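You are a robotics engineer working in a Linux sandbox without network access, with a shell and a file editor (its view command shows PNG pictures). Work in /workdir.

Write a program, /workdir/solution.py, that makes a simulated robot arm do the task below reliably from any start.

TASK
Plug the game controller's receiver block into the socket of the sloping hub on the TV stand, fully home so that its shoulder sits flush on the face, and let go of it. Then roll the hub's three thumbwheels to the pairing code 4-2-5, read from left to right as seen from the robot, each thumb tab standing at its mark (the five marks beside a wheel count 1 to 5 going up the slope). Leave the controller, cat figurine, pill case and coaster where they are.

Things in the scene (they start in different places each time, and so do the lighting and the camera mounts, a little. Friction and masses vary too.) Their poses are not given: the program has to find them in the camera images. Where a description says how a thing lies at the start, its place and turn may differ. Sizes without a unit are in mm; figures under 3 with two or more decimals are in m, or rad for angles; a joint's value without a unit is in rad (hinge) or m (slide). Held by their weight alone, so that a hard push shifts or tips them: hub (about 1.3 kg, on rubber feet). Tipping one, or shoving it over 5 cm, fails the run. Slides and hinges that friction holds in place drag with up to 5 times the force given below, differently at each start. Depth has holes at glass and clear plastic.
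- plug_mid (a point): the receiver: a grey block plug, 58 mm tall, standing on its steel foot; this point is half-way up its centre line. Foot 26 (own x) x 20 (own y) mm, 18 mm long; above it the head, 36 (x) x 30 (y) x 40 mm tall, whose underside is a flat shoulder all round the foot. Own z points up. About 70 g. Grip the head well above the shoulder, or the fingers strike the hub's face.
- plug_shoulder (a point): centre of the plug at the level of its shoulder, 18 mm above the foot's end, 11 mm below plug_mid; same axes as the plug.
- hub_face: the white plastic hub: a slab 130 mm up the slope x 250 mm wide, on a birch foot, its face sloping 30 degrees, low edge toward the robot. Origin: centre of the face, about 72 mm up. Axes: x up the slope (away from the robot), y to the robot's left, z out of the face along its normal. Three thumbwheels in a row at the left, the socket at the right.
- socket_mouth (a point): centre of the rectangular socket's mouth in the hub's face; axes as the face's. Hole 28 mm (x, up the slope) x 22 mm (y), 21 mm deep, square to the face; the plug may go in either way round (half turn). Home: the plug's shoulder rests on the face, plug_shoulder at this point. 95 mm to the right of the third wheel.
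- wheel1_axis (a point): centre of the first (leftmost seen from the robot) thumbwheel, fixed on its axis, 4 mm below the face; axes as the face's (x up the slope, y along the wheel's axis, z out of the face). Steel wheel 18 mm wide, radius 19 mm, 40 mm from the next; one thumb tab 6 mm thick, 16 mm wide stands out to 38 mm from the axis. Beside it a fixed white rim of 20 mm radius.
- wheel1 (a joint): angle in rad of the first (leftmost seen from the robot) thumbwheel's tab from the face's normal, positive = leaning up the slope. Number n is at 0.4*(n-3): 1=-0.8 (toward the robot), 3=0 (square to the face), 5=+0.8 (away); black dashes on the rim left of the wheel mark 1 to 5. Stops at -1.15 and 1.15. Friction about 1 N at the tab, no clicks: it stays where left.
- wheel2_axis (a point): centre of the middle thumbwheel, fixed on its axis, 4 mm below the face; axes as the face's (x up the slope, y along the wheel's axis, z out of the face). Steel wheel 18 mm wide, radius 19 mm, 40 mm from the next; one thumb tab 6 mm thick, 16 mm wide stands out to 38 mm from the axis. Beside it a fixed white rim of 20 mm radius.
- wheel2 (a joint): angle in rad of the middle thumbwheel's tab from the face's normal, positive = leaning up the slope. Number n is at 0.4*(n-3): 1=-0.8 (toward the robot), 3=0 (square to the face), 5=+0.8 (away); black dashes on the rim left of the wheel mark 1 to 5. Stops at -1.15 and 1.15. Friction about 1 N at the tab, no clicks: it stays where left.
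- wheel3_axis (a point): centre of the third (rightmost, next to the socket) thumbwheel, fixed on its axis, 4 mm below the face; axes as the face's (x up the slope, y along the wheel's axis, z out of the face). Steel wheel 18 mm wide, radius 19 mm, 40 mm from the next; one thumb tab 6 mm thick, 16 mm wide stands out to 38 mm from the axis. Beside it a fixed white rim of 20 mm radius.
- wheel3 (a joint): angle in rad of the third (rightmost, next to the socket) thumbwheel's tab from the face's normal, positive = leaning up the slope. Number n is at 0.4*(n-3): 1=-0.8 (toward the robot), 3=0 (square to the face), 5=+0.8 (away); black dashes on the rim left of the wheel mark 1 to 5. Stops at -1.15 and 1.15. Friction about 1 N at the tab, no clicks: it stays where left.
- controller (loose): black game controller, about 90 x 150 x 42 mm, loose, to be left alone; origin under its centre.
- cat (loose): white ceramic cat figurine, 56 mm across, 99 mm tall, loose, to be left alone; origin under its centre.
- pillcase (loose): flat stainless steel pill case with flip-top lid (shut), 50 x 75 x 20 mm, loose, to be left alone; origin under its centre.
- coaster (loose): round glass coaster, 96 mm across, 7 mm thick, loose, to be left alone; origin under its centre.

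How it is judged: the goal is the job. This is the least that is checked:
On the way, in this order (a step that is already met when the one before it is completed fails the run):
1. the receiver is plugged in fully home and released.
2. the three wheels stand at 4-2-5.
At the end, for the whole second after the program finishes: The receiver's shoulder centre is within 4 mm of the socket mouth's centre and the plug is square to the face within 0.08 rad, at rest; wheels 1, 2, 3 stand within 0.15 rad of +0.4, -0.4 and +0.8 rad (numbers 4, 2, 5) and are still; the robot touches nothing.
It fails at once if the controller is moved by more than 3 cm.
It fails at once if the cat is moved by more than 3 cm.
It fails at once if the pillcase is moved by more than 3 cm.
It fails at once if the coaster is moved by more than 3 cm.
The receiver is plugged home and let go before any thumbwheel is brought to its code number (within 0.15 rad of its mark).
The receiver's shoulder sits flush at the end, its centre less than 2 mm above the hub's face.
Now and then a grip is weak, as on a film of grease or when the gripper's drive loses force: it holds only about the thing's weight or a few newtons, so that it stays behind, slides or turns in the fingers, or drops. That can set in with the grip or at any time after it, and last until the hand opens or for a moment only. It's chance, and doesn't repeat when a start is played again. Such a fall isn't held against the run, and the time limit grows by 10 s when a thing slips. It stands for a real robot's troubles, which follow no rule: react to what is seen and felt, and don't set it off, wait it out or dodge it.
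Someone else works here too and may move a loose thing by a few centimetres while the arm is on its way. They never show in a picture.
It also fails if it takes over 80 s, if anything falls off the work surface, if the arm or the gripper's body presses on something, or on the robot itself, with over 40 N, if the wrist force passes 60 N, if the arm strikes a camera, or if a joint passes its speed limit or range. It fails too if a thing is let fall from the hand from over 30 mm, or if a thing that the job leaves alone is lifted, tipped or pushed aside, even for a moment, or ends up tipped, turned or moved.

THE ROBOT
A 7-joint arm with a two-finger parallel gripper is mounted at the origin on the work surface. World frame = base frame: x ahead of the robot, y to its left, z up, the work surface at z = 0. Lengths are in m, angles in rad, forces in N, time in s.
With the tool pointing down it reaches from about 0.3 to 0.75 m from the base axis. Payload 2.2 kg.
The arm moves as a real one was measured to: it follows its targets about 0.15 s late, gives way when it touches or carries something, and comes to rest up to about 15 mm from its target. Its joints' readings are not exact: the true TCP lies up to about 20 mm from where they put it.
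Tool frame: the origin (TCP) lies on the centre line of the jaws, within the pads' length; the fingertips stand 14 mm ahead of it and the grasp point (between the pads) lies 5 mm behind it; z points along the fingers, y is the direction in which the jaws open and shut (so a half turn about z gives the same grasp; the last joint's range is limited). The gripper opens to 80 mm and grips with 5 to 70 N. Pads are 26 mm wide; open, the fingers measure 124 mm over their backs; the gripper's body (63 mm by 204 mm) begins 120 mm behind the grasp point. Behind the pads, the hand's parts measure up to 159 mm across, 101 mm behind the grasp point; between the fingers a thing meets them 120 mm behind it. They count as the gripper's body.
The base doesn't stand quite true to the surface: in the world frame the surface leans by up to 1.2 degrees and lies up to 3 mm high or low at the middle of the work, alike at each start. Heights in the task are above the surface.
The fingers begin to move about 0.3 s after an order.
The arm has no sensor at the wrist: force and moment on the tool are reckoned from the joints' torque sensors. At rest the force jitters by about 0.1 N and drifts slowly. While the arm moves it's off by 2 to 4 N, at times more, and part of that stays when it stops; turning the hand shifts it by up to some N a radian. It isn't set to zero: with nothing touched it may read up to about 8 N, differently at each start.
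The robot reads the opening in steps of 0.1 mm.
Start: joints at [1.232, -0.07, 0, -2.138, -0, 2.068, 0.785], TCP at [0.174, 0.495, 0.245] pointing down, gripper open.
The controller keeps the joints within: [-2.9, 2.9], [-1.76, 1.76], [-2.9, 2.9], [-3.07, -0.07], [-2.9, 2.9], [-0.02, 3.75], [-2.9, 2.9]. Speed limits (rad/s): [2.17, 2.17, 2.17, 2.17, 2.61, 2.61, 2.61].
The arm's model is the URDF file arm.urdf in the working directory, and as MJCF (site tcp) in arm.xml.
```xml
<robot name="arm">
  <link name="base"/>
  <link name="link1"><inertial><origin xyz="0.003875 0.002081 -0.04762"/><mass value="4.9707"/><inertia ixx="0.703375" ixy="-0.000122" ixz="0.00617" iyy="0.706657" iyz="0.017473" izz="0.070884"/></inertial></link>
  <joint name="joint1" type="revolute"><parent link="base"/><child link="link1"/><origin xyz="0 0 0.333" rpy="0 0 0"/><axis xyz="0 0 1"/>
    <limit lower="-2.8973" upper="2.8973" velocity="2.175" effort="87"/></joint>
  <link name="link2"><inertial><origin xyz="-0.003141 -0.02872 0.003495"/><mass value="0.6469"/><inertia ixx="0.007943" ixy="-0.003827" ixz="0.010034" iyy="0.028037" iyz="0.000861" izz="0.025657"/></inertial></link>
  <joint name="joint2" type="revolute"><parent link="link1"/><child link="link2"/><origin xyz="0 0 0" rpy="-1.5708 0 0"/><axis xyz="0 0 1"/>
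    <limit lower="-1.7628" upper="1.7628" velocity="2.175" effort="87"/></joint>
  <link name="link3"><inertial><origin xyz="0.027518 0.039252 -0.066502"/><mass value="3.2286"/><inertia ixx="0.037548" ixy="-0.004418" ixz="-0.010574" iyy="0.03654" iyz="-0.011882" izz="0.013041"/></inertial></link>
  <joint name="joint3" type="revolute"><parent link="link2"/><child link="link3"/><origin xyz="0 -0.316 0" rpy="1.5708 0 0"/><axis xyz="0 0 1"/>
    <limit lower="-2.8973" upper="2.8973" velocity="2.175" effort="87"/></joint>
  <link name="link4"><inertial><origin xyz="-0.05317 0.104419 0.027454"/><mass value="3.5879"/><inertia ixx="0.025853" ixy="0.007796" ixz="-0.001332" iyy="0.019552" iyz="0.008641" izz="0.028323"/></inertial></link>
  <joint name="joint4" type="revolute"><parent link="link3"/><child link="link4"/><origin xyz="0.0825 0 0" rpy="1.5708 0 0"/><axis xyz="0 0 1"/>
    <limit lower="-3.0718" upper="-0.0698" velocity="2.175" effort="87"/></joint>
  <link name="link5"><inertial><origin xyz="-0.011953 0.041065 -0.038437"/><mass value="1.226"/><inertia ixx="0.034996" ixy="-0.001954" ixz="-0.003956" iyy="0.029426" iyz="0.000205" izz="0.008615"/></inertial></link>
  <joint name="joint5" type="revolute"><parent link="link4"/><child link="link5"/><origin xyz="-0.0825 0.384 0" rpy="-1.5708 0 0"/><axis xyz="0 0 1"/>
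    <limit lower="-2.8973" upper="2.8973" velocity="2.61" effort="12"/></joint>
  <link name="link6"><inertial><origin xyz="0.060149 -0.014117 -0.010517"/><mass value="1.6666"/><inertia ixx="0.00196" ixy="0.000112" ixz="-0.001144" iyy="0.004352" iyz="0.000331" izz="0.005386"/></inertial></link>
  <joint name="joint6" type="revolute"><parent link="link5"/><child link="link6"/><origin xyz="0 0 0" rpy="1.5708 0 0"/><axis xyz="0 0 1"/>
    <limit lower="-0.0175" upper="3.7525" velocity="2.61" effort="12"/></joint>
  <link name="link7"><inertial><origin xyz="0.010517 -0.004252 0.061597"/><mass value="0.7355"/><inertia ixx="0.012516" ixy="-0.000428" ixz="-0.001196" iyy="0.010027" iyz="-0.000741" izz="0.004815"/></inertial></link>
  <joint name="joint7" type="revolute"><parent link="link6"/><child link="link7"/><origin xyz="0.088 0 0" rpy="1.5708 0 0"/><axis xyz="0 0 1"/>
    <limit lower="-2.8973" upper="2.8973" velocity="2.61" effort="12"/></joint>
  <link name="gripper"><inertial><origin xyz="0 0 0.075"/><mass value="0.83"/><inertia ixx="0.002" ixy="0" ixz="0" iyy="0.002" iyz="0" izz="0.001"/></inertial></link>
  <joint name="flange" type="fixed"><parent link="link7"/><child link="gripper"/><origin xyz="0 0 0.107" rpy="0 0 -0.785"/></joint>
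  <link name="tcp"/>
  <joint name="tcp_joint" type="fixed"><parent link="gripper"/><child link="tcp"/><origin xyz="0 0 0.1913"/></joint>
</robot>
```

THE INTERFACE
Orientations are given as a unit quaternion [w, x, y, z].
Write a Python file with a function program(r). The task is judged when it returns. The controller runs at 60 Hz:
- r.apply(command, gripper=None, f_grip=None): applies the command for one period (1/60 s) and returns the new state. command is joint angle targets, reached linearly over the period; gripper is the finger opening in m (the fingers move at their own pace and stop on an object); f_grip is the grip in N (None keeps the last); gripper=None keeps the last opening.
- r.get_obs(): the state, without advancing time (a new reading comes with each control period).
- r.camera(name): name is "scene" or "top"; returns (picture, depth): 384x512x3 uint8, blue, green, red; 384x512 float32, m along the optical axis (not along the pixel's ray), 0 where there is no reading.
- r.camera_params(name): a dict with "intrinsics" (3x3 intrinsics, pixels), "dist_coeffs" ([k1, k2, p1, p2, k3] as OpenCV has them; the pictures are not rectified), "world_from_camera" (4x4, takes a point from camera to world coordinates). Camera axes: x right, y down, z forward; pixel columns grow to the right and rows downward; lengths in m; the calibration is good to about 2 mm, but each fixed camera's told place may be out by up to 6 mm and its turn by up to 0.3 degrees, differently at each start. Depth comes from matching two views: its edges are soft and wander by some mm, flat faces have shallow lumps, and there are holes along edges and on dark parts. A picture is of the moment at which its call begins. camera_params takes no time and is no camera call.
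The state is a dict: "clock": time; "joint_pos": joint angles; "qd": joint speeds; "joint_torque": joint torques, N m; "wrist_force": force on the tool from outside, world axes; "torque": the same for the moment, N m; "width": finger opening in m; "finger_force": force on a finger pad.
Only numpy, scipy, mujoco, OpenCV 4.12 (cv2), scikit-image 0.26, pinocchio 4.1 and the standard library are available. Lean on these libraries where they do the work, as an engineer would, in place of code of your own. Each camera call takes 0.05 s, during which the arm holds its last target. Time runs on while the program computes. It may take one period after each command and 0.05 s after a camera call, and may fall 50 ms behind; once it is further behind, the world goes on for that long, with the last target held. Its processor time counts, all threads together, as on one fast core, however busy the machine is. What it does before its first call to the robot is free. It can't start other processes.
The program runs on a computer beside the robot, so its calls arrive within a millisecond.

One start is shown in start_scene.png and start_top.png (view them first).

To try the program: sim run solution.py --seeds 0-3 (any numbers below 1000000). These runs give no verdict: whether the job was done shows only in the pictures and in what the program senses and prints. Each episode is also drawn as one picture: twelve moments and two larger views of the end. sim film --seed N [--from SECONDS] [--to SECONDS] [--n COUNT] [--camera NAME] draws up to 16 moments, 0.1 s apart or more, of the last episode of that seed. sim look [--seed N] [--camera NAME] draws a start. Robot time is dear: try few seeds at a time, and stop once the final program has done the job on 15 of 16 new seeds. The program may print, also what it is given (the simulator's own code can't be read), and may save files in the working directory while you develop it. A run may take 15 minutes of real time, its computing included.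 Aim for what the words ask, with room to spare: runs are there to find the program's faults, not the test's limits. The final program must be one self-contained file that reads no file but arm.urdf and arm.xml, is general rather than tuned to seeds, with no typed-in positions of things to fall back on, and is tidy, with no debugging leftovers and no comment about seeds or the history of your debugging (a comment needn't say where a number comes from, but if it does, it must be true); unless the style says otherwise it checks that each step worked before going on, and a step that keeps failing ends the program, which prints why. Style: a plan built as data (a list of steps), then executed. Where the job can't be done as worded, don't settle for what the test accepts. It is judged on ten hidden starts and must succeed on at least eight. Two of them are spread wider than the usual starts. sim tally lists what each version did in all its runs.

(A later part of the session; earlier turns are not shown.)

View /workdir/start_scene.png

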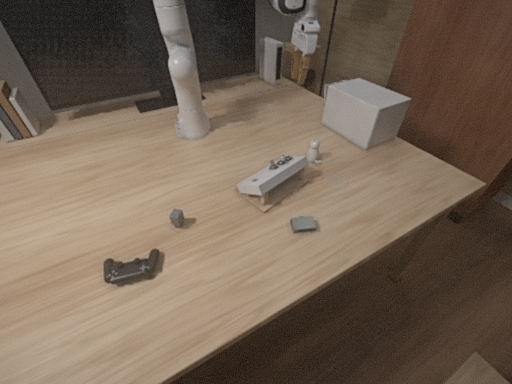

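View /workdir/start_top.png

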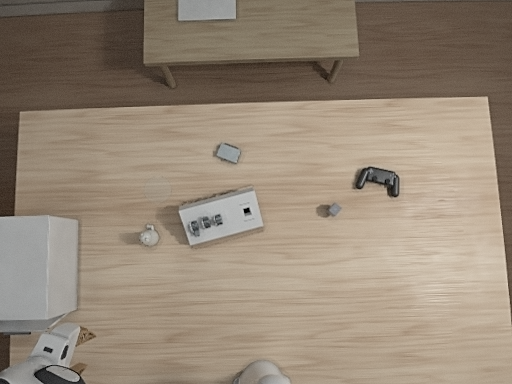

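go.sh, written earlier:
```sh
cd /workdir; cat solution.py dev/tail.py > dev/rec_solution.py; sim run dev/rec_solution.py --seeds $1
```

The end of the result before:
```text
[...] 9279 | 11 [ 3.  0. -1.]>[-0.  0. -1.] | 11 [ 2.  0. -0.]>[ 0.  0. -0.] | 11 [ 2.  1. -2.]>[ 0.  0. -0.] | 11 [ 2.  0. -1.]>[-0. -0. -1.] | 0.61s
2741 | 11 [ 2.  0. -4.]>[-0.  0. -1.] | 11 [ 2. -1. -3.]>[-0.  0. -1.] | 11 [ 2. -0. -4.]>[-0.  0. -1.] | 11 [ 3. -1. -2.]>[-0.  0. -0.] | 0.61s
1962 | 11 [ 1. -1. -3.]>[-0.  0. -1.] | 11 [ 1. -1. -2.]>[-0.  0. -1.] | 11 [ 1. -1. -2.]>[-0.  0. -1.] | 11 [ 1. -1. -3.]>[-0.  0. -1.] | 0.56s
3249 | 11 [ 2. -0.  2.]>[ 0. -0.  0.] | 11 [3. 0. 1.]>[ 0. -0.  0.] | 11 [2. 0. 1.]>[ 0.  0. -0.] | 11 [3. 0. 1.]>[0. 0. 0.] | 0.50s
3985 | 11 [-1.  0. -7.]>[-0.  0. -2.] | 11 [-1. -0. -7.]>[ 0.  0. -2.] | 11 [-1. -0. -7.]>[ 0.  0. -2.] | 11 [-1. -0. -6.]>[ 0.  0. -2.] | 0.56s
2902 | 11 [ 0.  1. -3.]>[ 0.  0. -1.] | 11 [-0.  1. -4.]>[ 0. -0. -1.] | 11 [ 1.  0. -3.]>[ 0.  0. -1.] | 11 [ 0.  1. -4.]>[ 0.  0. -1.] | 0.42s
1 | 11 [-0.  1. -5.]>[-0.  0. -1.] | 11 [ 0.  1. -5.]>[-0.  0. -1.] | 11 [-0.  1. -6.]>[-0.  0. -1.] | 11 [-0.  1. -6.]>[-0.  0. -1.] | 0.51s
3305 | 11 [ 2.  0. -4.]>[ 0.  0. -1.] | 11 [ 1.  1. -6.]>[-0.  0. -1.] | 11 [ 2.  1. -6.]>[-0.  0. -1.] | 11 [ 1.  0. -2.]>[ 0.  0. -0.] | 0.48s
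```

```bash
cd /workdir && bash dev/go.sh 500,501 | tee /tmp/o.txt; R=$(grep "  rec " /tmp/o.txt | awk '{print $2}'); python dev/s10.py $R; python dev/s9.py $R
```

View /workdir/dev/a.png

```text
seed 500: ran (50.76 s, 1.64 s of it while the program computed)
  peaks (forces smoothed over 0.04 s; joint_speed as a share of its limit): {'wrist_N': 13.49, 'joint_speed': 0.59}; upsets: ['plug was moved 22 mm at 3.9 s']
  printed:
      0.8 s  survey: hub at [ 0.649 -0.002 -0.053], tabs at -0.54, +0.31, -0.39
      2.9 s  locate plug: on the table at [ 0.512 -0.24   0.021]
      5.1 s  take plug: failed: the plug has been moved
      7.1 s  locate plug: on the table at [ 0.526 -0.255  0.021]
     11.8 s  take plug: fingers at 27.9 mm
     14.3 s  present plug: it has slid -2, +2 mm and turned -0.00 rad in the fingers
     18.9 s  insert plug: 18.2 mm deep after 0.3 s of searching
     20.4 s  release plug: done
     21.9 s  seat plug: shoulder -0.6 mm off the face, tilt 0.017 rad
     27.5 s  gauge fingertips: the hand is -0.3 mm higher and +3.1 mm further uphill than it was seen
     34.2 s  roll wheel 3: the tab was felt at its mark
     40.8 s  roll wheel 2: the tab was felt at its mark
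     47.9 s  roll wheel 1: the tab was felt at its mark
     49.4 s  inspect: tabs at +0.38, -0.23, +0.80
    The plug is home and the code is set.
    rec 134
seed 501: ran (47.53 s, 1.46 s of it while the program computed)
  peaks (forces smoothed over 0.04 s; joint_speed as a share of its limit): {'wrist_N': 13.6, 'joint_speed': 0.51}
  printed:
      0.7 s  survey: hub at [0.484 0.173 0.036], tabs at -0.83, +0.63, -0.28
      3.3 s  locate plug: on the table at [ 0.49  -0.35   0.017]
      8.2 s  take plug: fingers at 27.9 mm
     11.7 s  present plug: it has slid +3, +0 mm and turned +0.00 rad in the fingers
     16.0 s  insert plug: 17.3 mm deep after 0.0 s of searching
     17.6 s  release plug: done
     19.1 s  seat plug: shoulder -0.1 mm off the face, tilt 0.012 rad
     24.7 s  gauge fingertips: the hand is -3.2 mm higher and +4.4 mm further uphill than it was seen
     31.1 s  roll wheel 3: the tab was felt at its mark
     37.1 s  roll wheel 2: the tab was felt at its mark
     44.4 s  roll wheel 1: the tab was felt at its mark
     46.1 s  inspect: tabs at +0.39, -0.36, +0.74
    The plug is home and the code is set.
    rec 1361
seed 500 drawn, picture: /workdir/pics/film_68_500.png
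seed 501 drawn, picture: /workdir/pics/film_68_501.png
2 run
134 hub moved [0.39 0.01 1.59] start [-0.54  0.31 -0.39] end err [-0.03  0.17  0.01]
   wheel 3 way 1.0 t 30.8 ff 0.6 first -0.35 far 0.88 release 0.86 read 0.81 rel mm 0.9
   wheel 2 way -1.0 t 37.0 ff 1.1 first 0.29 far -0.49 release -0.45 read -0.23 rel mm 1.4
   wheel 1 way 1.0 t 43.5 ff 2.1 first -0.54 far 0.47 release 0.42 read 0.37 rel mm 1.7
1361 hub moved [1.01 0.27 0.79] start [-0.83  0.63 -0.28] end err [-0.01  0.04 -0.05]
   wheel 3 way 1.0 t 27.6 ff 0.7 first -0.36 far 0.86 release 0.83 read 0.75 rel mm 0.9
   wheel 2 way -1.0 t 33.9 ff 0.7 first 0.67 far -0.46 release -0.43 read -0.36 rel mm 0.7
   wheel 1 way 1.0 t 40.0 ff 1.1 first -0.81 far 0.45 release 0.43 read 0.39 rel mm 0.6
```

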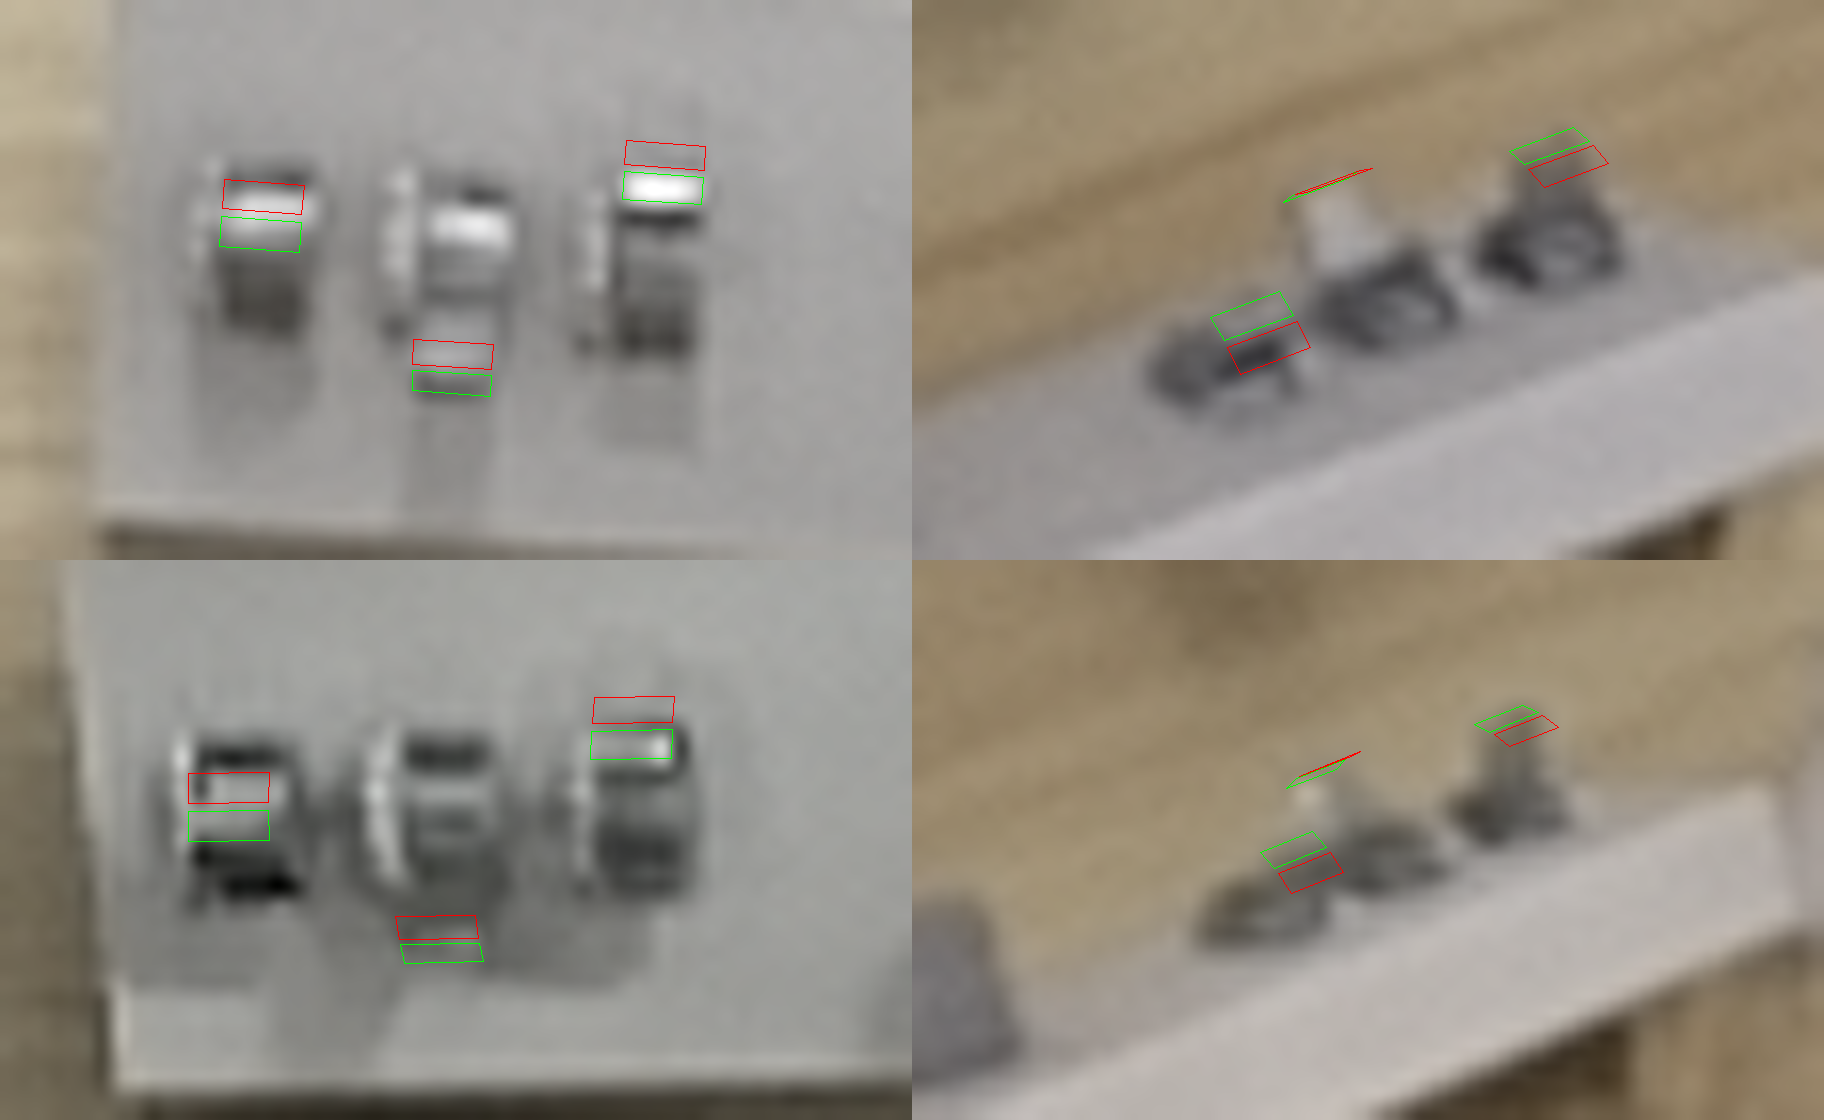

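```bash
cd /workdir && sed -i 's/(0.25 if self.felt/(0.3 if self.felt/' solution.py && python - <<'E'
import ast,re
s=open('/workdir/solution.py').read();t=ast.parse(s)
names=set()
for n in ast.walk(t):
    if isinstance(n,(ast.FunctionDef,ast.ClassDef)):names.add(n.name)
    if isinstance(n,ast.Name) and isinstance(n.ctx,ast.Store):names.add(n.id)
    if isinstance(n,ast.Attribute) and isinstance(n.ctx,ast.Store):names.add(n.attr)
    if isinstance(n,ast.alias):names.add(n.asname or n.name)
print([n for n in names if len(re.findall(r'\b'+n+r'\b',s))<2])
for f in ast.walk(t):
    if isinstance(f,ast.FunctionDef):
        st={n.id for n in ast.walk(f) if isinstance(n,ast.Name) and isinstance(n.ctx,ast.Store)}|{a.arg for a in f.args.args}
        ld={n.id for n in ast.walk(f) if isinstance(n,ast.Name) and isinstance(n.ctx,ast.Load)}
        if st-ld-{'_','self'}:print(f.name,st-ld)
E
sed -n '/^# -* finding things/,/^# -* motion/p' solution.py
```

```bash
cd /workdir && sed -n '/^class Job/,$p' solution.py | head -330
```

```bash
cd /workdir && sed -n '/^class Job/,$p' solution.py | tail -n +331; sed -n 1,8p solution.py
```

```text
['program']
# ---------------------------------------------------------------- finding things

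class Window:
    """Draws what one camera should see round a point, to compare with what it gave.

    The fixed drawing has no tabs and no plug. Whatever lies further than beyond behind the point counts alike."""

    FINE = 2

    def __init__(self, belief, name, centre, half=14, beyond=0.08, with_fingers=True):
        camera, self.from_world, self.hub = belief.cameras[name], inv(belief.frame(name)), belief.frame("hub")
        centre = carry(self.from_world, centre)
        u, v = np.clip(np.round(camera.project(centre)), half, np.array([511, 383]) - half).astype(int)
        window = np.s_[v - half:v + half + 1, u - half:u + half + 1]
        self.picture, self.depth = camera.picture[window], camera.depth[window]
        self.backdrop, self.size = centre[2] + beyond, 2 * half + 1
        fine = (np.arange(self.size * self.FINE) + 0.5) / self.FINE - 0.5 - half
        self.gaps = np.arange(-half, half + 1)[:, None] - fine
        self.rays = camera.rays(np.dstack(np.meshgrid(u + fine, v + fine))).reshape(-1, 3)
        self.fixed = np.full(len(self.rays), 3.0), np.zeros(len(self.rays), int)
        parts = [(TABLE_TOP, belief.frame("table")), (SLAB, self.hub)]
        parts += [(part, self.hub @ pose(axle)) for axle in AXLES for part in (WHEEL, RIM)]
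        parts += [(part, belief.frame("hand")) for part in PALM + (belief.fingers if with_fingers else [])]
        for prism, T in parts:
            self.fixed = self.add(self.fixed, prism, T)

    def add(self, drawing, prism, T):
        """A drawing is a depth and a facet number for each ray."""
        back = inv(self.from_world @ T)
        depth, face = prism.cast(back[:3, 3], self.rays @ back[:3, :3].T)
        nearer = depth < drawing[0]
        return np.where(nearer, depth, drawing[0]), np.where(nearer, drawing[1].max() + 1 + face, drawing[1])

    def with_tab(self, drawing, wheel, angle):
        return self.add(drawing, TAB, self.hub @ pose(AXLES[wheel], (0, angle, 0)))

    def with_body(self, prisms, T):
        drawing = self.fixed
        for prism in prisms:
            drawing = self.add(drawing, prism, T)
        return drawing

    def blur(self, fine, sigma):
        kernel = np.exp(-0.5 * (self.gaps / sigma) ** 2)
        kernel /= kernel.sum(1, keepdims=True)
        return kernel @ fine.reshape(fine.shape[:-1] + (self.size * self.FINE, -1)) @ kernel.T

    def depth_misfit(self, drawings):
        drawn = self.blur(np.array([depth for depth, _ in drawings]), 1.25)
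        error = np.minimum(drawn, self.backdrop) - np.minimum(self.depth, self.backdrop)
        return np.sum(np.log1p((error / (5 * MM)) ** 2) * (self.depth > 0), axis=(1, 2))

    def colour_misfit(self, drawings):
        """What is left of the picture when each facet gets the one colour that suits it best."""
        touched = np.ptp([depth for depth, _ in drawings], axis=0) > 0
        region = self.blur(touched.astype(float), 0.6) > 0.02
        light = (self.picture[region] / 255) ** GAMMA
        to_levels = 255 / GAMMA / np.maximum(light.mean(1), 0.02) ** (1 - 1 / GAMMA)
        light = light - light.mean(0)
        misfits = []
        for _, facets in drawings:
            cover = self.blur((facets == np.unique(facets)[:, None]).astype(float), 0.6)[:, region].T
            weight = to_levels ** 2
            for _ in range(3):
                weighted = cover.T * weight
                colours = np.linalg.solve(weighted @ cover + 3e3 * np.eye(len(weighted)), weighted @ light)
                error = colour_distance((light - cover @ colours) * to_levels[:, None]) ** 2 / 100
                weight = to_levels ** 2 / (1 + error)
            misfits.append(np.log1p(error).sum())
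        return np.array(misfits)


def share(match):
    return match[0] / max(match[1], 1)


def find_hub(belief):
    """The hub is the largest patch that slopes by 30 degrees."""
    cloud = belief.cloud("top")
    labels, _ = ndimage.label(ndimage.binary_erosion((cloud[..., 2] > 0.03) & (cloud[..., 2] < 0.13)))
    slopes = []
    for label in np.flatnonzero(np.bincount(labels.ravel())[1:] > 800) + 1:
        points = cloud[labels == label]
        A, keep = np.c_[points[:, :2], np.ones(len(points))], np.ones(len(points), bool)
        for limit in (20, 12, 8, 6, 6):
            plane = np.linalg.lstsq(A[keep], points[keep, 2], rcond=None)[0]
            keep = abs(A @ plane - points[:, 2]) < limit * MM
        if abs(np.arctan(np.hypot(*plane[:2])) - SLOPE) < 0.15:
            slopes.append((points[keep], np.arctan2(plane[1], plane[0])))
    if not slopes:
        raise StepFailed("no sloping hub in the top picture")
    points, yaw = max(slopes, key=lambda slope: len(slope[0]))
    axes = rot((0, 0, yaw))[:2, :2]
    middle = axes @ np.percentile(points[:, :2] @ axes, (2, 98), axis=0).mean(0)
    belief.forget(belief.HUB, [0.02, 0.02, 0.1], (*middle, yaw))
    if share(belief.refit({"hub": 6})["hub"]) < 0.45:
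        raise StepFailed("the hub's outline does not match the pictures")


def place_hand(belief):
    """Find the fingers by depth, which is good to a few millimetres in any light; return whether they were found."""
    start, hand = belief.save(), belief.frame("hand")
    for _ in range(2):
        windows = [Window(belief, name, carry(hand, (0, 0, -25 * MM)), 18, 0.2, False) for name in CAMERAS]

        def misfit(shift):
            return sum(w.depth_misfit([w.with_body(belief.fingers, pose(shift) @ hand)])[0] for w in windows)

        simplex = (np.eye(4, 3) * 10 - 3) * MM
        best = optimize.minimize(misfit, np.zeros(3), method="Nelder-Mead",
                                 options={"initial_simplex": simplex, "xatol": 0.5 * MM, "fatol": np.inf})
        if best.fun > sum(w.depth_misfit([w.fixed])[0] for w in windows) - 300:
            belief.restore(start)
            return False
        seen = carry(inv(belief.frame("table")), hand[:3, 3] + best.x)
        belief.P = start[1]
        belief.observe(lambda x: carry(inv(belief.frame("table", x)), belief.frame("hand", x)[:3, 3]) - seen, 2 * MM)
        hand = belief.frame("hand")
    return True


def match_hand(belief):
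    """Correct the hand's pose by the fingers' outlines, unless they match badly or lead far astray."""
    start, before = belief.save(), belief.frame("hand")
    quality = share(belief.refit({"hand": 2})["hand"])
    good = quality > 0.35 and np.linalg.norm((belief.frame("hand") - before)[:3, 3]) < 8 * MM
    if not good:
        belief.restore(start)
    return good


def depth_support(belief, near):
    """A function that tells how much better a plug at a pose explains the depth round the pose near than none does.

    In plain view, a plug that is there scores about +1, and one that is not about -1."""
    windows = [Window(belief, name, carry(near, (0, 0, 11 * MM))) for name in CAMERAS]
    without = sum(window.depth_misfit([window.fixed])[0] for window in windows)
    return lambda T: (without - sum(window.depth_misfit([window.with_body(PLUG, T)])[0] for window in windows)) / 1000


def best_plug(belief, guesses, radius, finalists=3, favour_first=0.0):
    """Adopt the best of several (parent, pose, sigma) for the plug, by edges and depth.

    Returns the share of its edges that match, or 0 if the depth shows no plug there."""
    start, scores, fits = belief.save(), [], []
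    poses = [belief.frame(parent) @ T for parent, T, _ in guesses]
    support, favour = depth_support(belief, poses[0]), favour_first * (np.arange(len(guesses)) == 0)
    for guess, T in zip(guesses, poses):
        belief.put_plug(*guess)
        views = [Edges(belief, name, "plug") for name in CAMERAS]
        edges = sum(v.search(radius) * len(v.points) for v in views) / (sum(len(v.points) for v in views) + 8)
        scores.append(edges + 0.5 * support(T))
    for i in np.argsort(scores + 2 * favour)[::-1][:finalists]:
        belief.restore(start)
        belief.put_plug(*guesses[i])
        match = belief.refit({"plug": radius})["plug"]
        bulk = support(belief.frame("plug"))
        fits.append((match[0] / (match[1] + 8) + bulk + favour[i], share(match) * (bulk > 0.15), belief.save()))
    _, quality, state = max(fits, key=lambda fit: fit[0])
    belief.restore(state)
    return quality


def resting(turn):
    """The plug on the plane z = 0, turned so, with the middle of its head over the origin."""
    T = pose(turn=turn) @ pose((0, 0, -HEAD_HEIGHT / 2))
    T[2, 3] -= min(carry(T, part.corners)[:, 2].min() for part in PLUG)
    return T


STANDING = [resting((0, 0, 0)), resting((np.pi, 0, 0))]
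LYING = [resting(np.pi / 2 * axis) for axis in np.vstack([np.eye(3)[:2], -np.eye(3)[:2]])]


def plug_spots(belief, taken):
    """Grey bumps of the plug's height on the table or the hub's face, as (support, place, height).

    taken marks the top camera's pixels that show other things; without it, whatever is black is ruled out."""
    camera, cloud = belief.cameras["top"], belief.cloud("top")
    nearest = ndimage.distance_transform_edt(np.isnan(cloud[..., 2]), return_distances=False, return_indices=True)
    cloud = cloud[tuple(nearest)]
    on_hub = carry(inv(belief.frame("hub")) @ belief.frame("table"), cloud)
    over_hub = np.all(abs(on_hub[..., :2]) < (0.07, 0.13), axis=-1) & (on_hub[..., 2] > -0.03)
    distance = np.hypot(cloud[..., 0], cloud[..., 1])
    within_reach = (distance > 0.2) & (distance < 0.8) & (cloud[..., 0] > 0.1)
    colour = cv2.blur(camera.picture, (5, 5))
    wood = np.median(colour[::4, ::4][(within_reach & (abs(cloud[..., 2]) < 0.01))[::4, ::4]], axis=0)
    tint = colour / wood
    grey = tint[..., 0] > 1.12 * tint[..., 2]
    if taken is None:
        taken = ndimage.binary_dilation(ndimage.binary_opening(tint[..., 0] < 0.42), iterations=2)
    taken = taken & ~over_hub
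    for support, points, region in (("table", cloud, within_reach & ~over_hub), ("hub", on_hub, over_hub)):
        height = cv2.GaussianBlur(np.where(region, points[..., 2], 0), (0, 0), 1.2)
        peaks = (height == cv2.dilate(height, np.ones((5, 5)))) & (height > 0.025) & (height < 0.07)
        height[taken] = 0
        peaks &= height == cv2.dilate(height, np.ones((11, 11)))
        for v, u in np.argwhere(peaks & grey & region):
            window = np.s_[max(v - 8, 0):v + 9, max(u - 8, 0):u + 9]
            place = points[window][region[window] & (height[window] > height[v, u] - 0.01)][:, :2].mean(0)
            a_tab = support == "hub" and height[v, u] < 0.045 and place[1] > AXLES[2][1] - 0.02
            if height[v, u] > 0 and not a_tab:
                yield support, place, height[v, u]


def find_plug(belief, taken=None):
    """Look for the plug and return whether it was found; until other things are known, it must be standing."""
    belief.plug_on = None
    start, fits = belief.save(), []
    for support, place, height in sorted(plug_spots(belief, taken), key=lambda spot: -spot[2])[:4]:
        tall = height > 0.046
        if taken is None and not tall:
            break
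        sigma = [0.01, 0.01, 0.3 * MM, 0.003, 0.003, 0.2]
        guesses = [(support, pose((*place, 0), (0, 0, yaw)) @ T, sigma)
                   for T in (STANDING if tall else LYING) for yaw in np.arange(0, np.pi, np.pi / 10)]
        if support == "hub" and np.linalg.norm(place - SOCKET[:2]) < 0.02:
            guesses += [in_socket(proud * MM) for proud in (0, 6, 12)]
        belief.restore(start)
        fits.append((best_plug(belief, guesses, 2.5, 4), belief.save()))
        if fits[-1][0] > (0.5 if tall else 0.65):
            break
    quality, state = max(fits, key=lambda fit: fit[0], default=(0, start))
    belief.restore(state if quality > 0.42 else start)
    return quality > 0.42


def in_socket(proud=0.0):
    return "hub", pose(SOCKET + (0, 0, proud)), [1 * MM, 1 * MM, 4 * MM, 0.03, 0.03, 0.03]


def read_tab(belief, wheel, angles):
    """The angle of one tab, given rough angles of the others: coarsely by depth, then finely with colour."""
    views = [Window(belief, name, carry(belief.frame("hub"), AXLES[wheel] + (0, 0, 0.016))) for name in CAMERAS]
    for view in views:
        if belief.plug_on:
            view.fixed = view.with_body(PLUG, belief.frame("plug"))
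        for other, angle in enumerate(angles):
            if other != wheel and angle is not None:
                view.fixed = view.with_tab(view.fixed, other, angle)

    def drawings(view, tried):
        return [view.with_tab(view.fixed, wheel, angle) for angle in tried]

    tried = np.arange(-1.2, 1.21, 0.15)
    rough = tried[np.argmin(sum(view.depth_misfit(drawings(view, tried)) for view in views))]
    tried = rough + np.arange(-0.32, 0.33, 0.04)
    misfit = 0
    for view, trust in zip(views, (0.7, 2.0)):
        drawn = drawings(view, tried)
        misfit += view.depth_misfit(drawn) + trust * view.colour_misfit(drawn)
    return float(np.average(tried, weights=np.exp((misfit.min() - misfit) / 4)))


# ---------------------------------------------------------------- motion
```

```text
class Job:
    GRIP_FORCE = 45.0
    GRIP_HEIGHT = 27 * MM       # of the TCP over the plug's shoulder
    APPROACH = pose((0, 0, -45 * MM))
    PAD_GIVE = 0.04             # how far (rad) a tab lags the soft fingertips, per newton of finger force
    CORNER_GIVE = 0.11          # and further, per square radian of its slant against their corner
    FELT_AT = 0.6 * MM          # how far the fingertips have given by the time a touch is felt
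    TRAVEL_HEIGHT = 0.18        # of the TCP: a held plug clears the hub

    def __init__(self, robot):
        self.robot = robot
        self.belief = Belief(Kinematics(), {name: Camera(robot.camera_params(name)) for name in CAMERAS})
        self.arm = Arm(robot, self.belief)
        self.deadline = TIME_LIMIT
        self.hand_known = False
        self.clutter = None         # the top camera's points of what stands on the table
        self.taken = None           # its pixels that show things other than the plug
        self.lean = None            # of the hand at the hub, from the face's normal toward upright
        self.grasp = None
        self.last_seen = None
        self.tabs = [None] * 3
        self.felt = [False] * 3     # the fingers bore on the tab at its mark

    # -- seeing

    def shoot(self, frames=2):
        readings = []
        for name in CAMERAS:
            shots = []
            for _ in range(frames):
                readings.append(self.robot.get_obs()["joint_pos"])
                shots.append(self.robot.camera(name))
            self.belief.cameras[name].load(shots)
        self.arm.obs = self.robot.get_obs()
        self.belief.set_hand(np.mean(readings, axis=0), self.arm.width)

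    def match_hub(self):
        belief, start = self.belief, self.belief.save()
        belief.loosen(Belief.HUB, [0.7 * MM, 0.7 * MM, 0.004])
        if share(belief.fit({"hub": 2})["hub"]) < 0.45:
            belief.restore(start)
            belief.loosen(Belief.HUB, [0.03, 0.03, 0.2])
            if share(belief.refit({"hub": 12}, 3)["hub"]) < 0.4:
                belief.restore(start)
                raise StepFailed("the hub is not where it was")

    def sight_hub(self):
        """The hub's place and turn by one pair of pictures alone; the estimate is left as it is."""
        belief, start = self.belief, self.belief.save()
        self.shoot(1)
        belief.forget(Belief.HUB, [3 * MM, 3 * MM, 0.02], start[0][Belief.HUB])
        belief.refit({"hub": 3})
        seen = belief.x[Belief.HUB]
        belief.restore(start)
        return seen

    def look(self, hub=False, frames=2):
        """Take pictures and correct the hand's pose, and the hub's if asked."""
        belief = self.belief
        self.shoot(frames)
        belief.forget(Belief.SLACK, 1 * MM)
        belief.loosen(Belief.JOINTS, 0.0007)
        if hub:
            self.match_hub()
        if not (self.hand_known and match_hand(belief)) and place_hand(belief):
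            match_hand(belief)
            self.hand_known = True

    def note_clutter(self):
        """Keep the top camera's view of what stands on the table, except where the arm hides it."""
        cloud = self.belief.cloud("top")
        if self.clutter is None:
            self.clutter = cloud
            return
        hidden = ndimage.binary_dilation(cloud[..., 2] > 0.135, iterations=5)
        self.clutter = np.where(hidden[..., None], self.clutter, cloud)

    def obstacles(self, near):
        """World points of the things near a place; glass counts where depth has a patch of holes."""
        belief, cloud = self.belief, self.clutter
        glass = ndimage.binary_opening(np.isnan(cloud[..., 2]), iterations=2)
        eye = inv(belief.in_camera("top", "table", belief.x))
        rays = belief.cameras["top"].pixel_rays[glass] @ eye[:3, :3].T
        points = np.vstack([cloud[(cloud[..., 2] > 0.012) & (cloud[..., 2] < 0.3)],
                            eye[:3, 3] + rays * (0.007 - eye[2, 3]) / rays[:, 2:]])
        points = carry(belief.frame("table"), points)
        return points[np.linalg.norm(points[:, :2] - near[:2], axis=1) < 0.45][::2]

    @staticmethod
    def clearance(tool, opening, points):
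        local = carry(inv(tool), points)
        return min(prism.distance(local).min(initial=1.0) for prism in fingers(opening) + PALM)

    def update_tabs(self):
        """Twice over, since each tab can hide part of its neighbours."""
        for wheel in (2, 1, 0) * 2:
            self.tabs[wheel] = read_tab(self.belief, wheel, self.tabs)
        return "tabs at " + ", ".join(f"{angle:+.2f}" for angle in self.tabs)

    def read_tabs(self):
        self.arm.move(self.drawn_back())
        self.arm.settle(4 * MM)
        self.shoot(3)
        self.match_hub()
        return self.update_tabs()

    def plug_offset(self):
        """The plug's shoulder from the socket's mouth in the hub's axes, and its tilt from the face's normal."""
        T = inv(self.belief.frame("hub")) @ self.belief.frame("plug")
        return T[:3, 3] - SOCKET, np.arccos(np.clip(T[2, 2], -1, 1))

    def plugged(self):
        if self.belief.plug_on != "hub":
            return False
        offset, tilt = self.plug_offset()
        return np.hypot(*offset[:2]) < 5 * MM and offset[2] < 15 * MM and tilt < 0.2

    def holding(self):
        return self.belief.plug_on == "hand" and self.arm.width > 0.02

    def check_hold(self):
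        if not self.holding():
            self.last_seen, self.belief.plug_on = self.arm.tool[:3, 3], None
            self.deadline = TIME_LIMIT + SLIP_ALLOWANCE
            raise StepFailed("the plug has slipped out of the fingers")

    def plug_in_place(self):
        """Correct the loose plug's pose a little; return whether edges and depth agree that it is there."""
        belief, before = self.belief, self.belief.frame("plug")
        belief.loosen(Belief.PLUG, [1.5 * MM, 1.5 * MM, 0, 0, 0, 0.03])
        match = belief.fit({"plug": 2})["plug"]
        plug = belief.frame("plug")
        support = depth_support(belief, plug)
        beside = max(support(pose((0.01 * np.cos(a), 0.01 * np.sin(a), 0)) @ plug) for a in np.arange(8) * np.pi / 4)
        hidden, shift = match[1] <= 8, np.linalg.norm((plug - before)[:3, 3])
        return (hidden or share(match) > 0.4) and support(plug) > max(beside - 0.15, -0.1) and shift < 6 * MM

    def see_held_plug(self):
        """Measure where the plug sits between the pads; return its twist from the planned grip, in tool axes."""
        self.check_hold()
        belief = self.belief
        start, expected, hand = belief.save(), belief.plug_in_parent(), belief.frame("hand")
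        slips = list(product([0], range(-18, 19, 6), np.linspace(-1, 1, 11)))
        slips += product((-15, -7, 7, 15), range(-12, 13, 6), (-0.25, 0, 0.25))
        slipped = [pose((x * MM, 0, 8 * MM), (0, turn, 0)) @ pose((0, 0, (z - 8) * MM)) @ expected
                   for x, z, turn in slips]
        support = depth_support(belief, hand @ expected)
        slipped.sort(key=lambda T: -support(hand @ T))
        guesses = [("hand", expected, [2.5 * MM, 0.2 * MM, 1 * MM, 0.003, 0.02, 0.003])]
        guesses += [("hand", T, [3 * MM, 0.2 * MM, 1.5 * MM, 0.003, 0.08, 0.003]) for T in slipped[:4]]
        if best_plug(belief, guesses, 1.0, 4, favour_first=0.12) < 0.3:
            belief.restore(start)
            raise StepFailed("the plug cannot be made out between the fingers")
        return twist(inv(self.grasp.tool), belief.plug_in_parent())

    def seen_in_socket(self):
        """Whether the held plug has gone down into the socket, and not just up between the fingers."""
        self.look(hub=True)
        held = self.belief.save()
        quality = best_plug(self.belief, [in_socket(proud * MM) for proud in (0, 6, 12, 18)], 1.0, 4)
        sunk = quality > 0.35 and self.plug_offset()[0][2] < 9 * MM
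        self.belief.restore(held)
        return sunk

    # -- handling the plug

    def choose_grasp(self, plug, support):
        """From above across the head's narrow side if it can be; else so that the plug can be stood up. Or None."""
        points = self.obstacles(plug[:3, 3])
        points = points[np.linalg.norm(points - plug[:3, 3], axis=1) < 0.22]
        options = []
        pitches = [(self.lean, 0)] + [(side * size, 1 + (size > 1.1)) for size in (0.8, 1.05, 1.3, 1.57, 2.3)
                                      for side in (-1, 1)]
        for quarter, (pitch, regrips) in product(range(4), pitches):
            width = (36 if quarter % 2 else 30) * MM
            height = HEAD_HEIGHT / 2 if regrips else self.GRIP_HEIGHT
            tool = plug @ pose((0, 0, height), (0, 0, quarter * np.pi / 2)) @ pose(turn=(0, pitch, 0)) @ DOWN
            if tool[2, 2] > -0.64 or abs(tool[:3, 1] @ support[:3, 2]) > 0.3:
                continue
            lowest = carry(inv(support) @ tool, fingers(width)[0].corners)[:, 2].min()
            tool = pose(support[:3, 2] * max(5 * MM - lowest, 0)) @ tool
            q = self.arm.posture(tool @ self.APPROACH)
            if q is None or not self.arm.reaches(self.arm.solve(tool, q), tool):
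                continue
            regrips = max(regrips, quarter % 2)
            for spare in (40 * MM, 26 * MM, 16 * MM):
                room = min(self.clearance(T, width + spare, points) for T in (tool, tool @ self.APPROACH))
                cost = 4 * regrips + abs(pitch) + 0.2 * abs(q[6] - np.pi / 4) - 20 * spare + 600 * max(0.01 - room, 0)
                if room > 0:
                    options.append((cost, Grasp(inv(plug) @ tool, width, width + spare, regrips)))
        return min(options, key=lambda option: option[0], default=(0, None))[1]

    def pick(self, grasp):
        arm, belief = self.arm, self.belief
        arm.jaws(grasp.opening, wait=False)
        arm.swing(belief.frame("plug") @ grasp.tool @ self.APPROACH, 0.16)
        arm.settle(3 * MM)
        self.look()
        if not self.plug_in_place():
            raise StepFailed("the plug has been moved")
        tool = belief.frame("plug") @ grasp.tool
        arm.move(tool @ pose((0, 0, -35 * MM)), tool, speed=0.09, force_limit=12.0)
        arm.settle(1 * MM, 0.7)
        held = inv(arm.tool) @ belief.frame("plug")
        arm.jaws(0.0, self.GRIP_FORCE)
        if not -5 * MM < arm.width - grasp.width < 1.5 * MM:
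            found = arm.width
            arm.jaws(grasp.opening)
            arm.move(arm.aim @ self.APPROACH)
            raise StepFailed(f"the fingers closed to {found / MM:.1f} mm, not {grasp.width / MM:.0f} mm")
        self.grasp, squared = grasp, inv(grasp.tool)
        squared[[0, 2], 3] = held[[0, 2], 3]
        belief.put_plug("hand", squared, [2 * MM, 0.2 * MM, 2 * MM, 0.003, 0.02, 0.003])
        arm.move(pose((0, 0, 0.03)) @ arm.aim, speed=0.15)
        arm.wait(0.1)
        self.check_hold()

    def free_place(self):
        """A pose on clear table for the held plug, from which it can be grasped better; upright if the hand allows."""
        arm, table, tool = self.arm, self.belief.frame("table"), inv(self.belief.plug_in_parent())
        here = arm.tool[:2, 3]
        points = self.obstacles(here)
        places = [np.array([radius * np.cos(bearing), radius * np.sin(bearing)])
                  for radius in np.arange(0.42, 0.67, 0.04) for bearing in np.arange(-1.0, 0.6, 0.09)]
        places = [place for place in sorted(places, key=lambda place: np.linalg.norm(place - here))
                  if np.linalg.norm(place - here) < 0.33
                  and np.linalg.norm(points[:, :2] - place, axis=1).min(initial=1.0) > 0.08]
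        for rest, regrips in [(STANDING[0], 0)] + [(T, 1) for T in LYING] + [(STANDING[1], 2)]:
            if (rest @ tool)[2, 2] > -0.42:
                continue
            for place in places[:12]:
                options = []
                for yaw in np.arange(8) * np.pi / 4:
                    plug = table @ pose((*place, 0), (0, 0, yaw)) @ rest
                    q = arm.posture(pose((0, 0, 0.015)) @ plug @ tool)
                    if (q is not None and arm.posture(plug @ tool @ self.APPROACH) is not None
                            and self.clearance(plug @ tool, 0.07, points) > 0.02):
                        options.append((np.linalg.norm((q - arm.q) / arm.JOINT_SPEED), plug))
                for _, plug in sorted(options, key=lambda option: option[0])[:4]:
                    grasp = self.choose_grasp(plug, table)
                    if grasp and grasp.regrips <= regrips:
                        return plug
        raise StepFailed("there is no clear place to put the plug down")

    def set_down(self):
        arm, belief = self.arm, self.belief
        plug, table = self.free_place(), belief.frame("table")
        arm.swing(pose((0, 0, 0.015)) @ plug @ inv(belief.plug_in_parent()), self.TRAVEL_HEIGHT, 0.35)
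        arm.settle(2 * MM, 0.6)
        self.check_hold()
        press = Press(arm, -table[:3, 2])
        press.run(6.0, 0.045)
        press.ease_off()
        belief.put_plug("table", inv(table) @ plug, [3 * MM, 3 * MM, 0.3 * MM, 0.003, 0.003, 0.05])
        self.last_seen = plug[:3, 3]
        arm.jaws(self.grasp.width + 0.03)
        arm.move(arm.aim @ self.APPROACH)

    def plug_at(self, gap):
        """The tool pose that holds the plug square over the socket, its foot's end a gap off the face."""
        held = inv(self.belief.plug_in_parent())
        turn = 0 if held[0, 0] > 0 else np.pi
        return self.belief.frame("hub") @ pose(SOCKET + (0, 0, FOOT_LENGTH + gap), (0, 0, turn)) @ held

    def at_hub(self, place, lean=None):
        return self.belief.frame("hub") @ pose(place, (0, self.lean if lean is None else lean, 0)) @ DOWN

    def corner_at(self, side, place):
        """The tool pose that puts the shut fingertips' uphill (+1) or downhill (-1) corner at a place on the hub."""
        return self.at_hub(place) @ pose((-side * HALF_PAD, 0, -TIP))

    def feel_slab(self, side, place, normal, gap, *way_there):
        """Touch the slab with a corner of the fingertips and correct the hand's pose by it; return the correction."""
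        arm, belief = self.arm, self.belief
        hover = place + gap * np.array(normal)
        arm.move(*way_there, self.corner_at(side, hover), speed=0.16, force_limit=18.0)
        arm.settle(2.5 * MM, 0.3)
        press = Press(arm, -belief.frame("hub")[:3, :3] @ normal)
        felt = press.touch(gap + 13 * MM)

        def distance(x):
            corner = carry(inv(belief.frame("hub", x)) @ belief.hand(arm.q, x), (side * HALF_PAD, 0, TIP))
            return (corner - place) @ normal + self.FELT_AT

        error = distance(belief.x)
        if not felt or press.travel < 0.5 * MM:
            arm.move(self.corner_at(side, hover), self.corner_at(side, (*hover[:2], 0.05)), speed=0.12)
            self.look(hub=True)
            raise StepFailed("the hub was not felt where it is seen")
        belief.loosen(Belief.SLACK, 3 * MM * abs(press.direction))
        belief.observe(distance, 0.3 * MM)
        return -error

    def choose_lean(self):
        """The cameras see more of a hand along the face's normal, but near the base the arm cannot fold so far."""
        places = [SOCKET + (0, 0, 0.075)] + [axle + (-0.045, 0, 0.065) for axle in AXLES]
        for lean in (0.1, 0.18, 0.26, 0.34, 0.42):
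            postures = [self.arm.posture(self.at_hub(place, lean)) for place in places]
            if all(q is not None and q[3] > -2.9 and q[5] < 3.0 for q in postures):
                break
        return lean

    def drawn_back(self):
        """The nearest pose before the wheels that leaves the top camera a clear view of the tabs, above all things."""
        for rise in np.arange(0.03, 0.2, 0.025):
            target = pose((0, 0, rise)) @ self.at_hub((-0.065, AXLES[1][1], 0.085), 0.1)
            q = self.arm.posture(target)
            if q is not None and q[3] > -2.9:
                break
        return target

    def go_to_lookout(self, bearing):
        """Hold the hand where both cameras see the fingers well, and measure it."""
        lookout = pose(turn=(0, 0, np.clip(bearing, -1.0, 0.9))) @ pose((0.55, 0, 0.2), (0, -0.45, 0)) @ DOWN
        self.arm.swing(lookout, self.TRAVEL_HEIGHT, 0.6)
        self.arm.settle(5 * MM)
        self.look()

    # -- the steps

    def survey(self):
        self.shoot(3)
        self.belief.fit_table()
        find_hub(self.belief)
        self.note_clutter()
        self.lean = self.choose_lean()
        found = find_plug(self.belief)
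        self.last_seen = self.belief.frame("plug" if found else "hub")[:3, 3]
        return f"hub at {np.round(self.belief.x[Belief.HUB], 3)}, {self.update_tabs()}"
```

```text
    def locate(self):
        """Put the plug down if it is still held; else find it, looking from beside its last known place."""
        arm, belief = self.arm, self.belief
        if self.holding():
            self.set_down()
            return "put back on the table"
        belief.plug_on = None
        arm.jaws(max(arm.opening, 0.05), wait=False)
        bearing = np.arctan2(self.last_seen[1], self.last_seen[0])
        for aside in (0.6, -0.7, 1.1):
            self.go_to_lookout(bearing + aside)
            if not self.hand_known:
                continue
            self.note_clutter()
            if find_plug(belief, self.taken):
                self.last_seen = belief.frame("plug")[:3, 3]
                to_plug = inv(belief.frame("plug")) @ belief.frame("table")
                self.clutter[PLUG_SURROUNDS.distance(carry(to_plug, self.clutter)) < 0] = 0
                if self.taken is None:
                    height = self.clutter[..., 2]
                    self.taken = ndimage.binary_opening((height > 0.015) & (height < 0.135))
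                return f"on the {belief.plug_on} at {np.round(self.last_seen, 3)}"
        raise StepFailed("the plug or the fingers cannot be made out in the pictures")

    def take(self):
        """Grasp the plug; one that lies, or stands hemmed in, is first stood on a clear place."""
        for _ in range(3):
            grasp = self.choose_grasp(self.belief.frame("plug"), self.belief.frame(self.belief.plug_on))
            if grasp is None:
                raise StepFailed("the fingers cannot get round the plug")
            self.pick(grasp)
            if grasp.regrips == 0:
                return f"fingers at {self.arm.width / MM:.1f} mm"
            self.set_down()
        raise StepFailed("the plug could not be stood up")

    def present(self):
        """Hold the plug square over the socket, allowing for how it sits in the fingers."""
        arm = self.arm
        for _ in range(2):
            target = self.plug_at(28 * MM)
            if np.linalg.norm((target - arm.aim)[:3, 3]) > 0.05:
                arm.swing(target, self.TRAVEL_HEIGHT, 0.3)
            else:
                arm.move(target, speed=0.1)
            arm.settle(2 * MM)
            self.check_hold()
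            self.look(hub=True, frames=3)
            moved = self.see_held_plug()
            across, outward, turned = moved[0] / MM, moved[2] / MM, moved[4]
            report = f"it has slid {across:+.0f}, {outward:+.0f} mm and turned {turned:+.2f} rad in the fingers"
            if abs(across) > 12 or not -7 < outward < 17 or abs(turned) > 0.3 or arm.posture(self.plug_at(0)) is None:
                break
            if self.plug_offset()[1] < 0.07:
                return report
        raise StepFailed(report)

    def insert(self):
        """Press the foot in; if it lands on the rim, slide it to and fro until it sinks."""
        arm, belief, gap = self.arm, self.belief, 10 * MM
        arm.move(self.plug_at(gap), speed=0.06, force_limit=15.0)
        arm.settle(1.5 * MM, 0.4)
        self.look(hub=True)
        belief.loosen(Belief.PLUG, [0.5 * MM, 0, 0.5 * MM, 0, 0.005, 0])
        belief.fit({"plug": 0})
        hub = belief.frame("hub")
        press = Press(arm, -hub[:3, 2], self.plug_at(gap))
        stopped = press.run(5.0, gap + FOOT_LENGTH / 2)
        rim, searched = press.travel, 0.0
        for aside in search_strokes():
            if not stopped or not self.holding():
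                break
            press.aside, searched = hub[:3, :2] @ aside, searched + DT
            press.step(4.0)
            stopped = press.travel < rim + 1.5 * MM
        sank = not stopped and self.holding()
        if sank:
            press.go_along()
            stopped = press.run(13.0, gap + FOOT_LENGTH + 7 * MM)
        depth = press.travel - gap
        press.ease_off()
        bottomed = stopped and abs(depth - FOOT_LENGTH) < 5 * MM
        if sank and self.holding() and (bottomed or self.seen_in_socket()):
            return f"{depth / MM:.1f} mm deep after {searched:.1f} s of searching"
        arm.move(pose(hub[:3, 2] * (depth + 30 * MM)) @ arm.aim, speed=0.08)
        raise StepFailed("the plug did not go into the socket")

    def release(self):
        arm = self.arm
        arm.jaws(self.grasp.width + 0.02, soft=np.eye(6))
        self.last_seen = self.belief.frame("plug")[:3, 3]
        self.belief.put_plug(*in_socket())
        arm.move(arm.aim @ pose((0, 0, -0.045)), speed=0.12, force_limit=15.0)

    def seat(self):
        """See that the plug sits flush; press it home with shut fingers if it does not."""
        arm, belief = self.arm, self.belief
        for _ in range(3):
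            arm.jaws(0.0, wait=False)
            arm.move(self.at_hub(SOCKET + (0, 0, 0.085)))
            arm.settle(3 * MM)
            arm.jaws(0.0, wait=arm.width > 1 * MM)
            self.look(hub=True)
            quality = best_plug(belief, [in_socket(proud * MM) for proud in (0, 6, 12, 18)], 1.0, 2)
            if quality < 0.35 or not self.plugged():
                belief.plug_on = None
                raise StepFailed("the plug is not in the socket")
            offset, tilt = self.plug_offset()
            if offset[2] < 1.5 * MM and tilt < 0.06:
                return f"shoulder {offset[2] / MM:+.1f} mm off the face, tilt {tilt:.3f} rad"
            top = self.corner_at(1, SOCKET + (0, 0, offset[2] + HEAD_HEIGHT + 6 * MM))
            arm.move(top, speed=0.12)
            arm.settle()
            press = Press(arm, -belief.frame("hub")[:3, 2])
            stopped = press.run(12.0, offset[2] + 13 * MM)
            proud = offset[2] + 6 * MM - press.travel
            press.ease_off()
            arm.move(top @ pose((0, 0, -0.01)), speed=0.12)
            if stopped and proud < 1.2 * MM:
                return f"pressed; shoulder {proud / MM:+.1f} mm off the face"
        raise StepFailed("the plug will not go fully home")

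    def gauge(self):
        """The cameras place the hand to some millimetres; touching the face and the top edge does better."""
        face, edge, at = np.array([58, -30, 0]) * MM, np.array([65 * MM, AXLES[1][1], -6 * MM]), self.corner_at
        higher = self.feel_slab(1, face, (0, 0, 1), 11 * MM, at(1, face + (0, 0, 0.045)))
        over_the_edge = at(1, face + (0, 0, 0.015)), at(-1, edge + (0.018, -0.04, 0.024))
        uphill = self.feel_slab(-1, edge, (1, 0, 0), 7 * MM, *over_the_edge)
        self.arm.move(at(-1, edge + (0.008, 0, 0)), at(-1, edge + (0.008, 0, 0.056)), speed=0.2)
        return f"the hand is {higher / MM:+.1f} mm higher and {uphill / MM:+.1f} mm further uphill than it was seen"

    def short_of_time(self):
        return self.deadline - self.robot.get_obs()["clock"] < 29

    def axle(self, wheel):
        return self.belief.frame("hub") @ pose(AXLES[wheel])

    def pushing(self, wheel, way, angle, back=0.0):
        return self.axle(wheel) @ pose((-way * back, 0, 0)) @ pusher(angle, way, self.lean)

    def push_tab(self, wheel, way, first):
        """Push a tab to its mark, and again if the hub slides meanwhile; return whether it was felt there."""
        arm, goal = self.arm, MARKS[wheel]
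        seen = self.sight_hub()
        arc = [self.pushing(wheel, way, angle) for angle in np.linspace(first, goal - way * 0.09, 10)]
        arm.move(*arc, speed=0.04, force_limit=20.0)
        give = min(self.PAD_GIVE * arm.obs["finger_force"], 0.1)
        give += self.CORNER_GIVE * max(way * (goal - self.lean), 0) ** 2
        for _ in range(4):
            arm.move(self.pushing(wheel, way, goal + way * give), speed=0.012, force_limit=20.0)
            touched = arm.touching
            arrived = arm.settle(0.7 * MM, 1.0) < 1.5 * MM
            axle, before, seen = self.axle(wheel), seen, self.sight_hub()
            self.belief.x[Belief.HUB] += seen - before
            slid = twist(axle, self.axle(wheel))[:3] @ axle[:3, 0]
            if way * slid < 1 * MM:
                return arrived and (touched or arm.touching)
        return False

    def roll(self, wheel):
        """Push a tab along its arc to its mark with the side of the shut fingers."""
        arm, goal, start = self.arm, MARKS[wheel], self.tabs[wheel]
        way = 1 if goal > start else -1

        def above(T):
            return T @ pose((0, 0, ((inv(self.axle(wheel)) @ T)[2, 3] - 0.068) / np.cos(self.lean)))

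        first = np.clip(start - way * 0.08, -1.1, 1.1)
        behind = self.pushing(wheel, way, first, 9 * MM)
        self.felt[wheel] = False
        arm.move(above(behind))
        try:
            arm.move(behind, speed=0.08, force_limit=12.0)
            arm.settle(1.5 * MM, 0.3)
            unloaded = arm.integral.copy()
            self.felt[wheel] = self.push_tab(wheel, way, first)
            arm.integral = unloaded
        except StepFailed as failure:
            print(f"wheel {wheel + 1}: {failure}")
        clear = pose(self.axle(wheel)[:3, :3] @ (-way * 7 * MM, 0, 3 * MM)) @ arm.aim
        arm.move(clear, speed=0.06)
        arm.move(above(clear), speed=0.15)
        self.tabs[wheel] = goal
        if self.felt[wheel]:
            return "the tab was felt at its mark"
        readings = self.read_tabs()
        if not self.wheel_set(wheel):
            raise StepFailed(f"the tab was not felt at its mark; {readings}")
        return readings

    def wheel_set(self, wheel):
        """Touch places a tab more finely than the cameras do, so a felt tab need only look about right."""
        return abs(self.tabs[wheel] - MARKS[wheel]) < (0.3 if self.felt[wheel] else 0.1)

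    def inspect(self):
        readings = self.read_tabs()
        if not all(map(self.wheel_set, range(3))):
            raise StepFailed(readings)
        return readings


# ---------------------------------------------------------------- the plan

class Step(NamedTuple):
    name: str
    action: Callable
    arguments: tuple = ()
    retry_from: str = ""                # the step to go back to after a failure; itself if empty
    skip_if: Callable = None
    tries: int = 4


PLAN = [
    Step("survey", Job.survey),
    Step("locate plug", Job.locate),
    Step("take plug", Job.take, retry_from="locate plug", skip_if=Job.plugged),
    Step("present plug", Job.present, retry_from="locate plug", skip_if=Job.plugged),
    Step("insert plug", Job.insert, retry_from="present plug", skip_if=Job.plugged),
    Step("release plug", Job.release, retry_from="locate plug", skip_if=Job.plugged),
    Step("seat plug", Job.seat, retry_from="locate plug"),
    Step("gauge fingertips", Job.gauge, skip_if=Job.short_of_time),
    Step("roll wheel 3", Job.roll, (2,), skip_if=Job.wheel_set),
    Step("roll wheel 2", Job.roll, (1,), skip_if=Job.wheel_set),
    Step("roll wheel 1", Job.roll, (0,), skip_if=Job.wheel_set),
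    Step("inspect", Job.inspect, retry_from="roll wheel 3"),
]


def program(r):
    job = Job(r)
    names = [step.name for step in PLAN]
    failures = dict.fromkeys(names, 0)
    index = 0
    while index < len(PLAN):
        step = PLAN[index]
        index += 1
        if step.skip_if and step.skip_if(job, *step.arguments):
            continue
        try:
            outcome = step.action(job, *step.arguments) or "done"
        except StepFailed as failure:
            outcome = f"failed: {failure}"
            failures[step.name] += 1
            index = names.index(step.retry_from or step.name)
        print(f"{r.get_obs()['clock']:5.1f} s  {step.name}: {outcome}")
        if failures[step.name] >= step.tries:
            print(f"Giving up: '{step.name}' failed {step.tries} times.")
            return
    print("The plug is home and the code is set.")
"""Plug the receiver into the hub's socket, then roll the thumbwheels to the pairing code.

Outlines of the hub, the plug and the fingers are matched to both cameras' pictures. One estimate
holds their poses together with the errors of the camera mounts and of the joint readings, so the hand
is known relative to the thing it works on. The job itself is the list PLAN at the end of the file.
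"""
from collections import deque
from itertools import cycle, product
```

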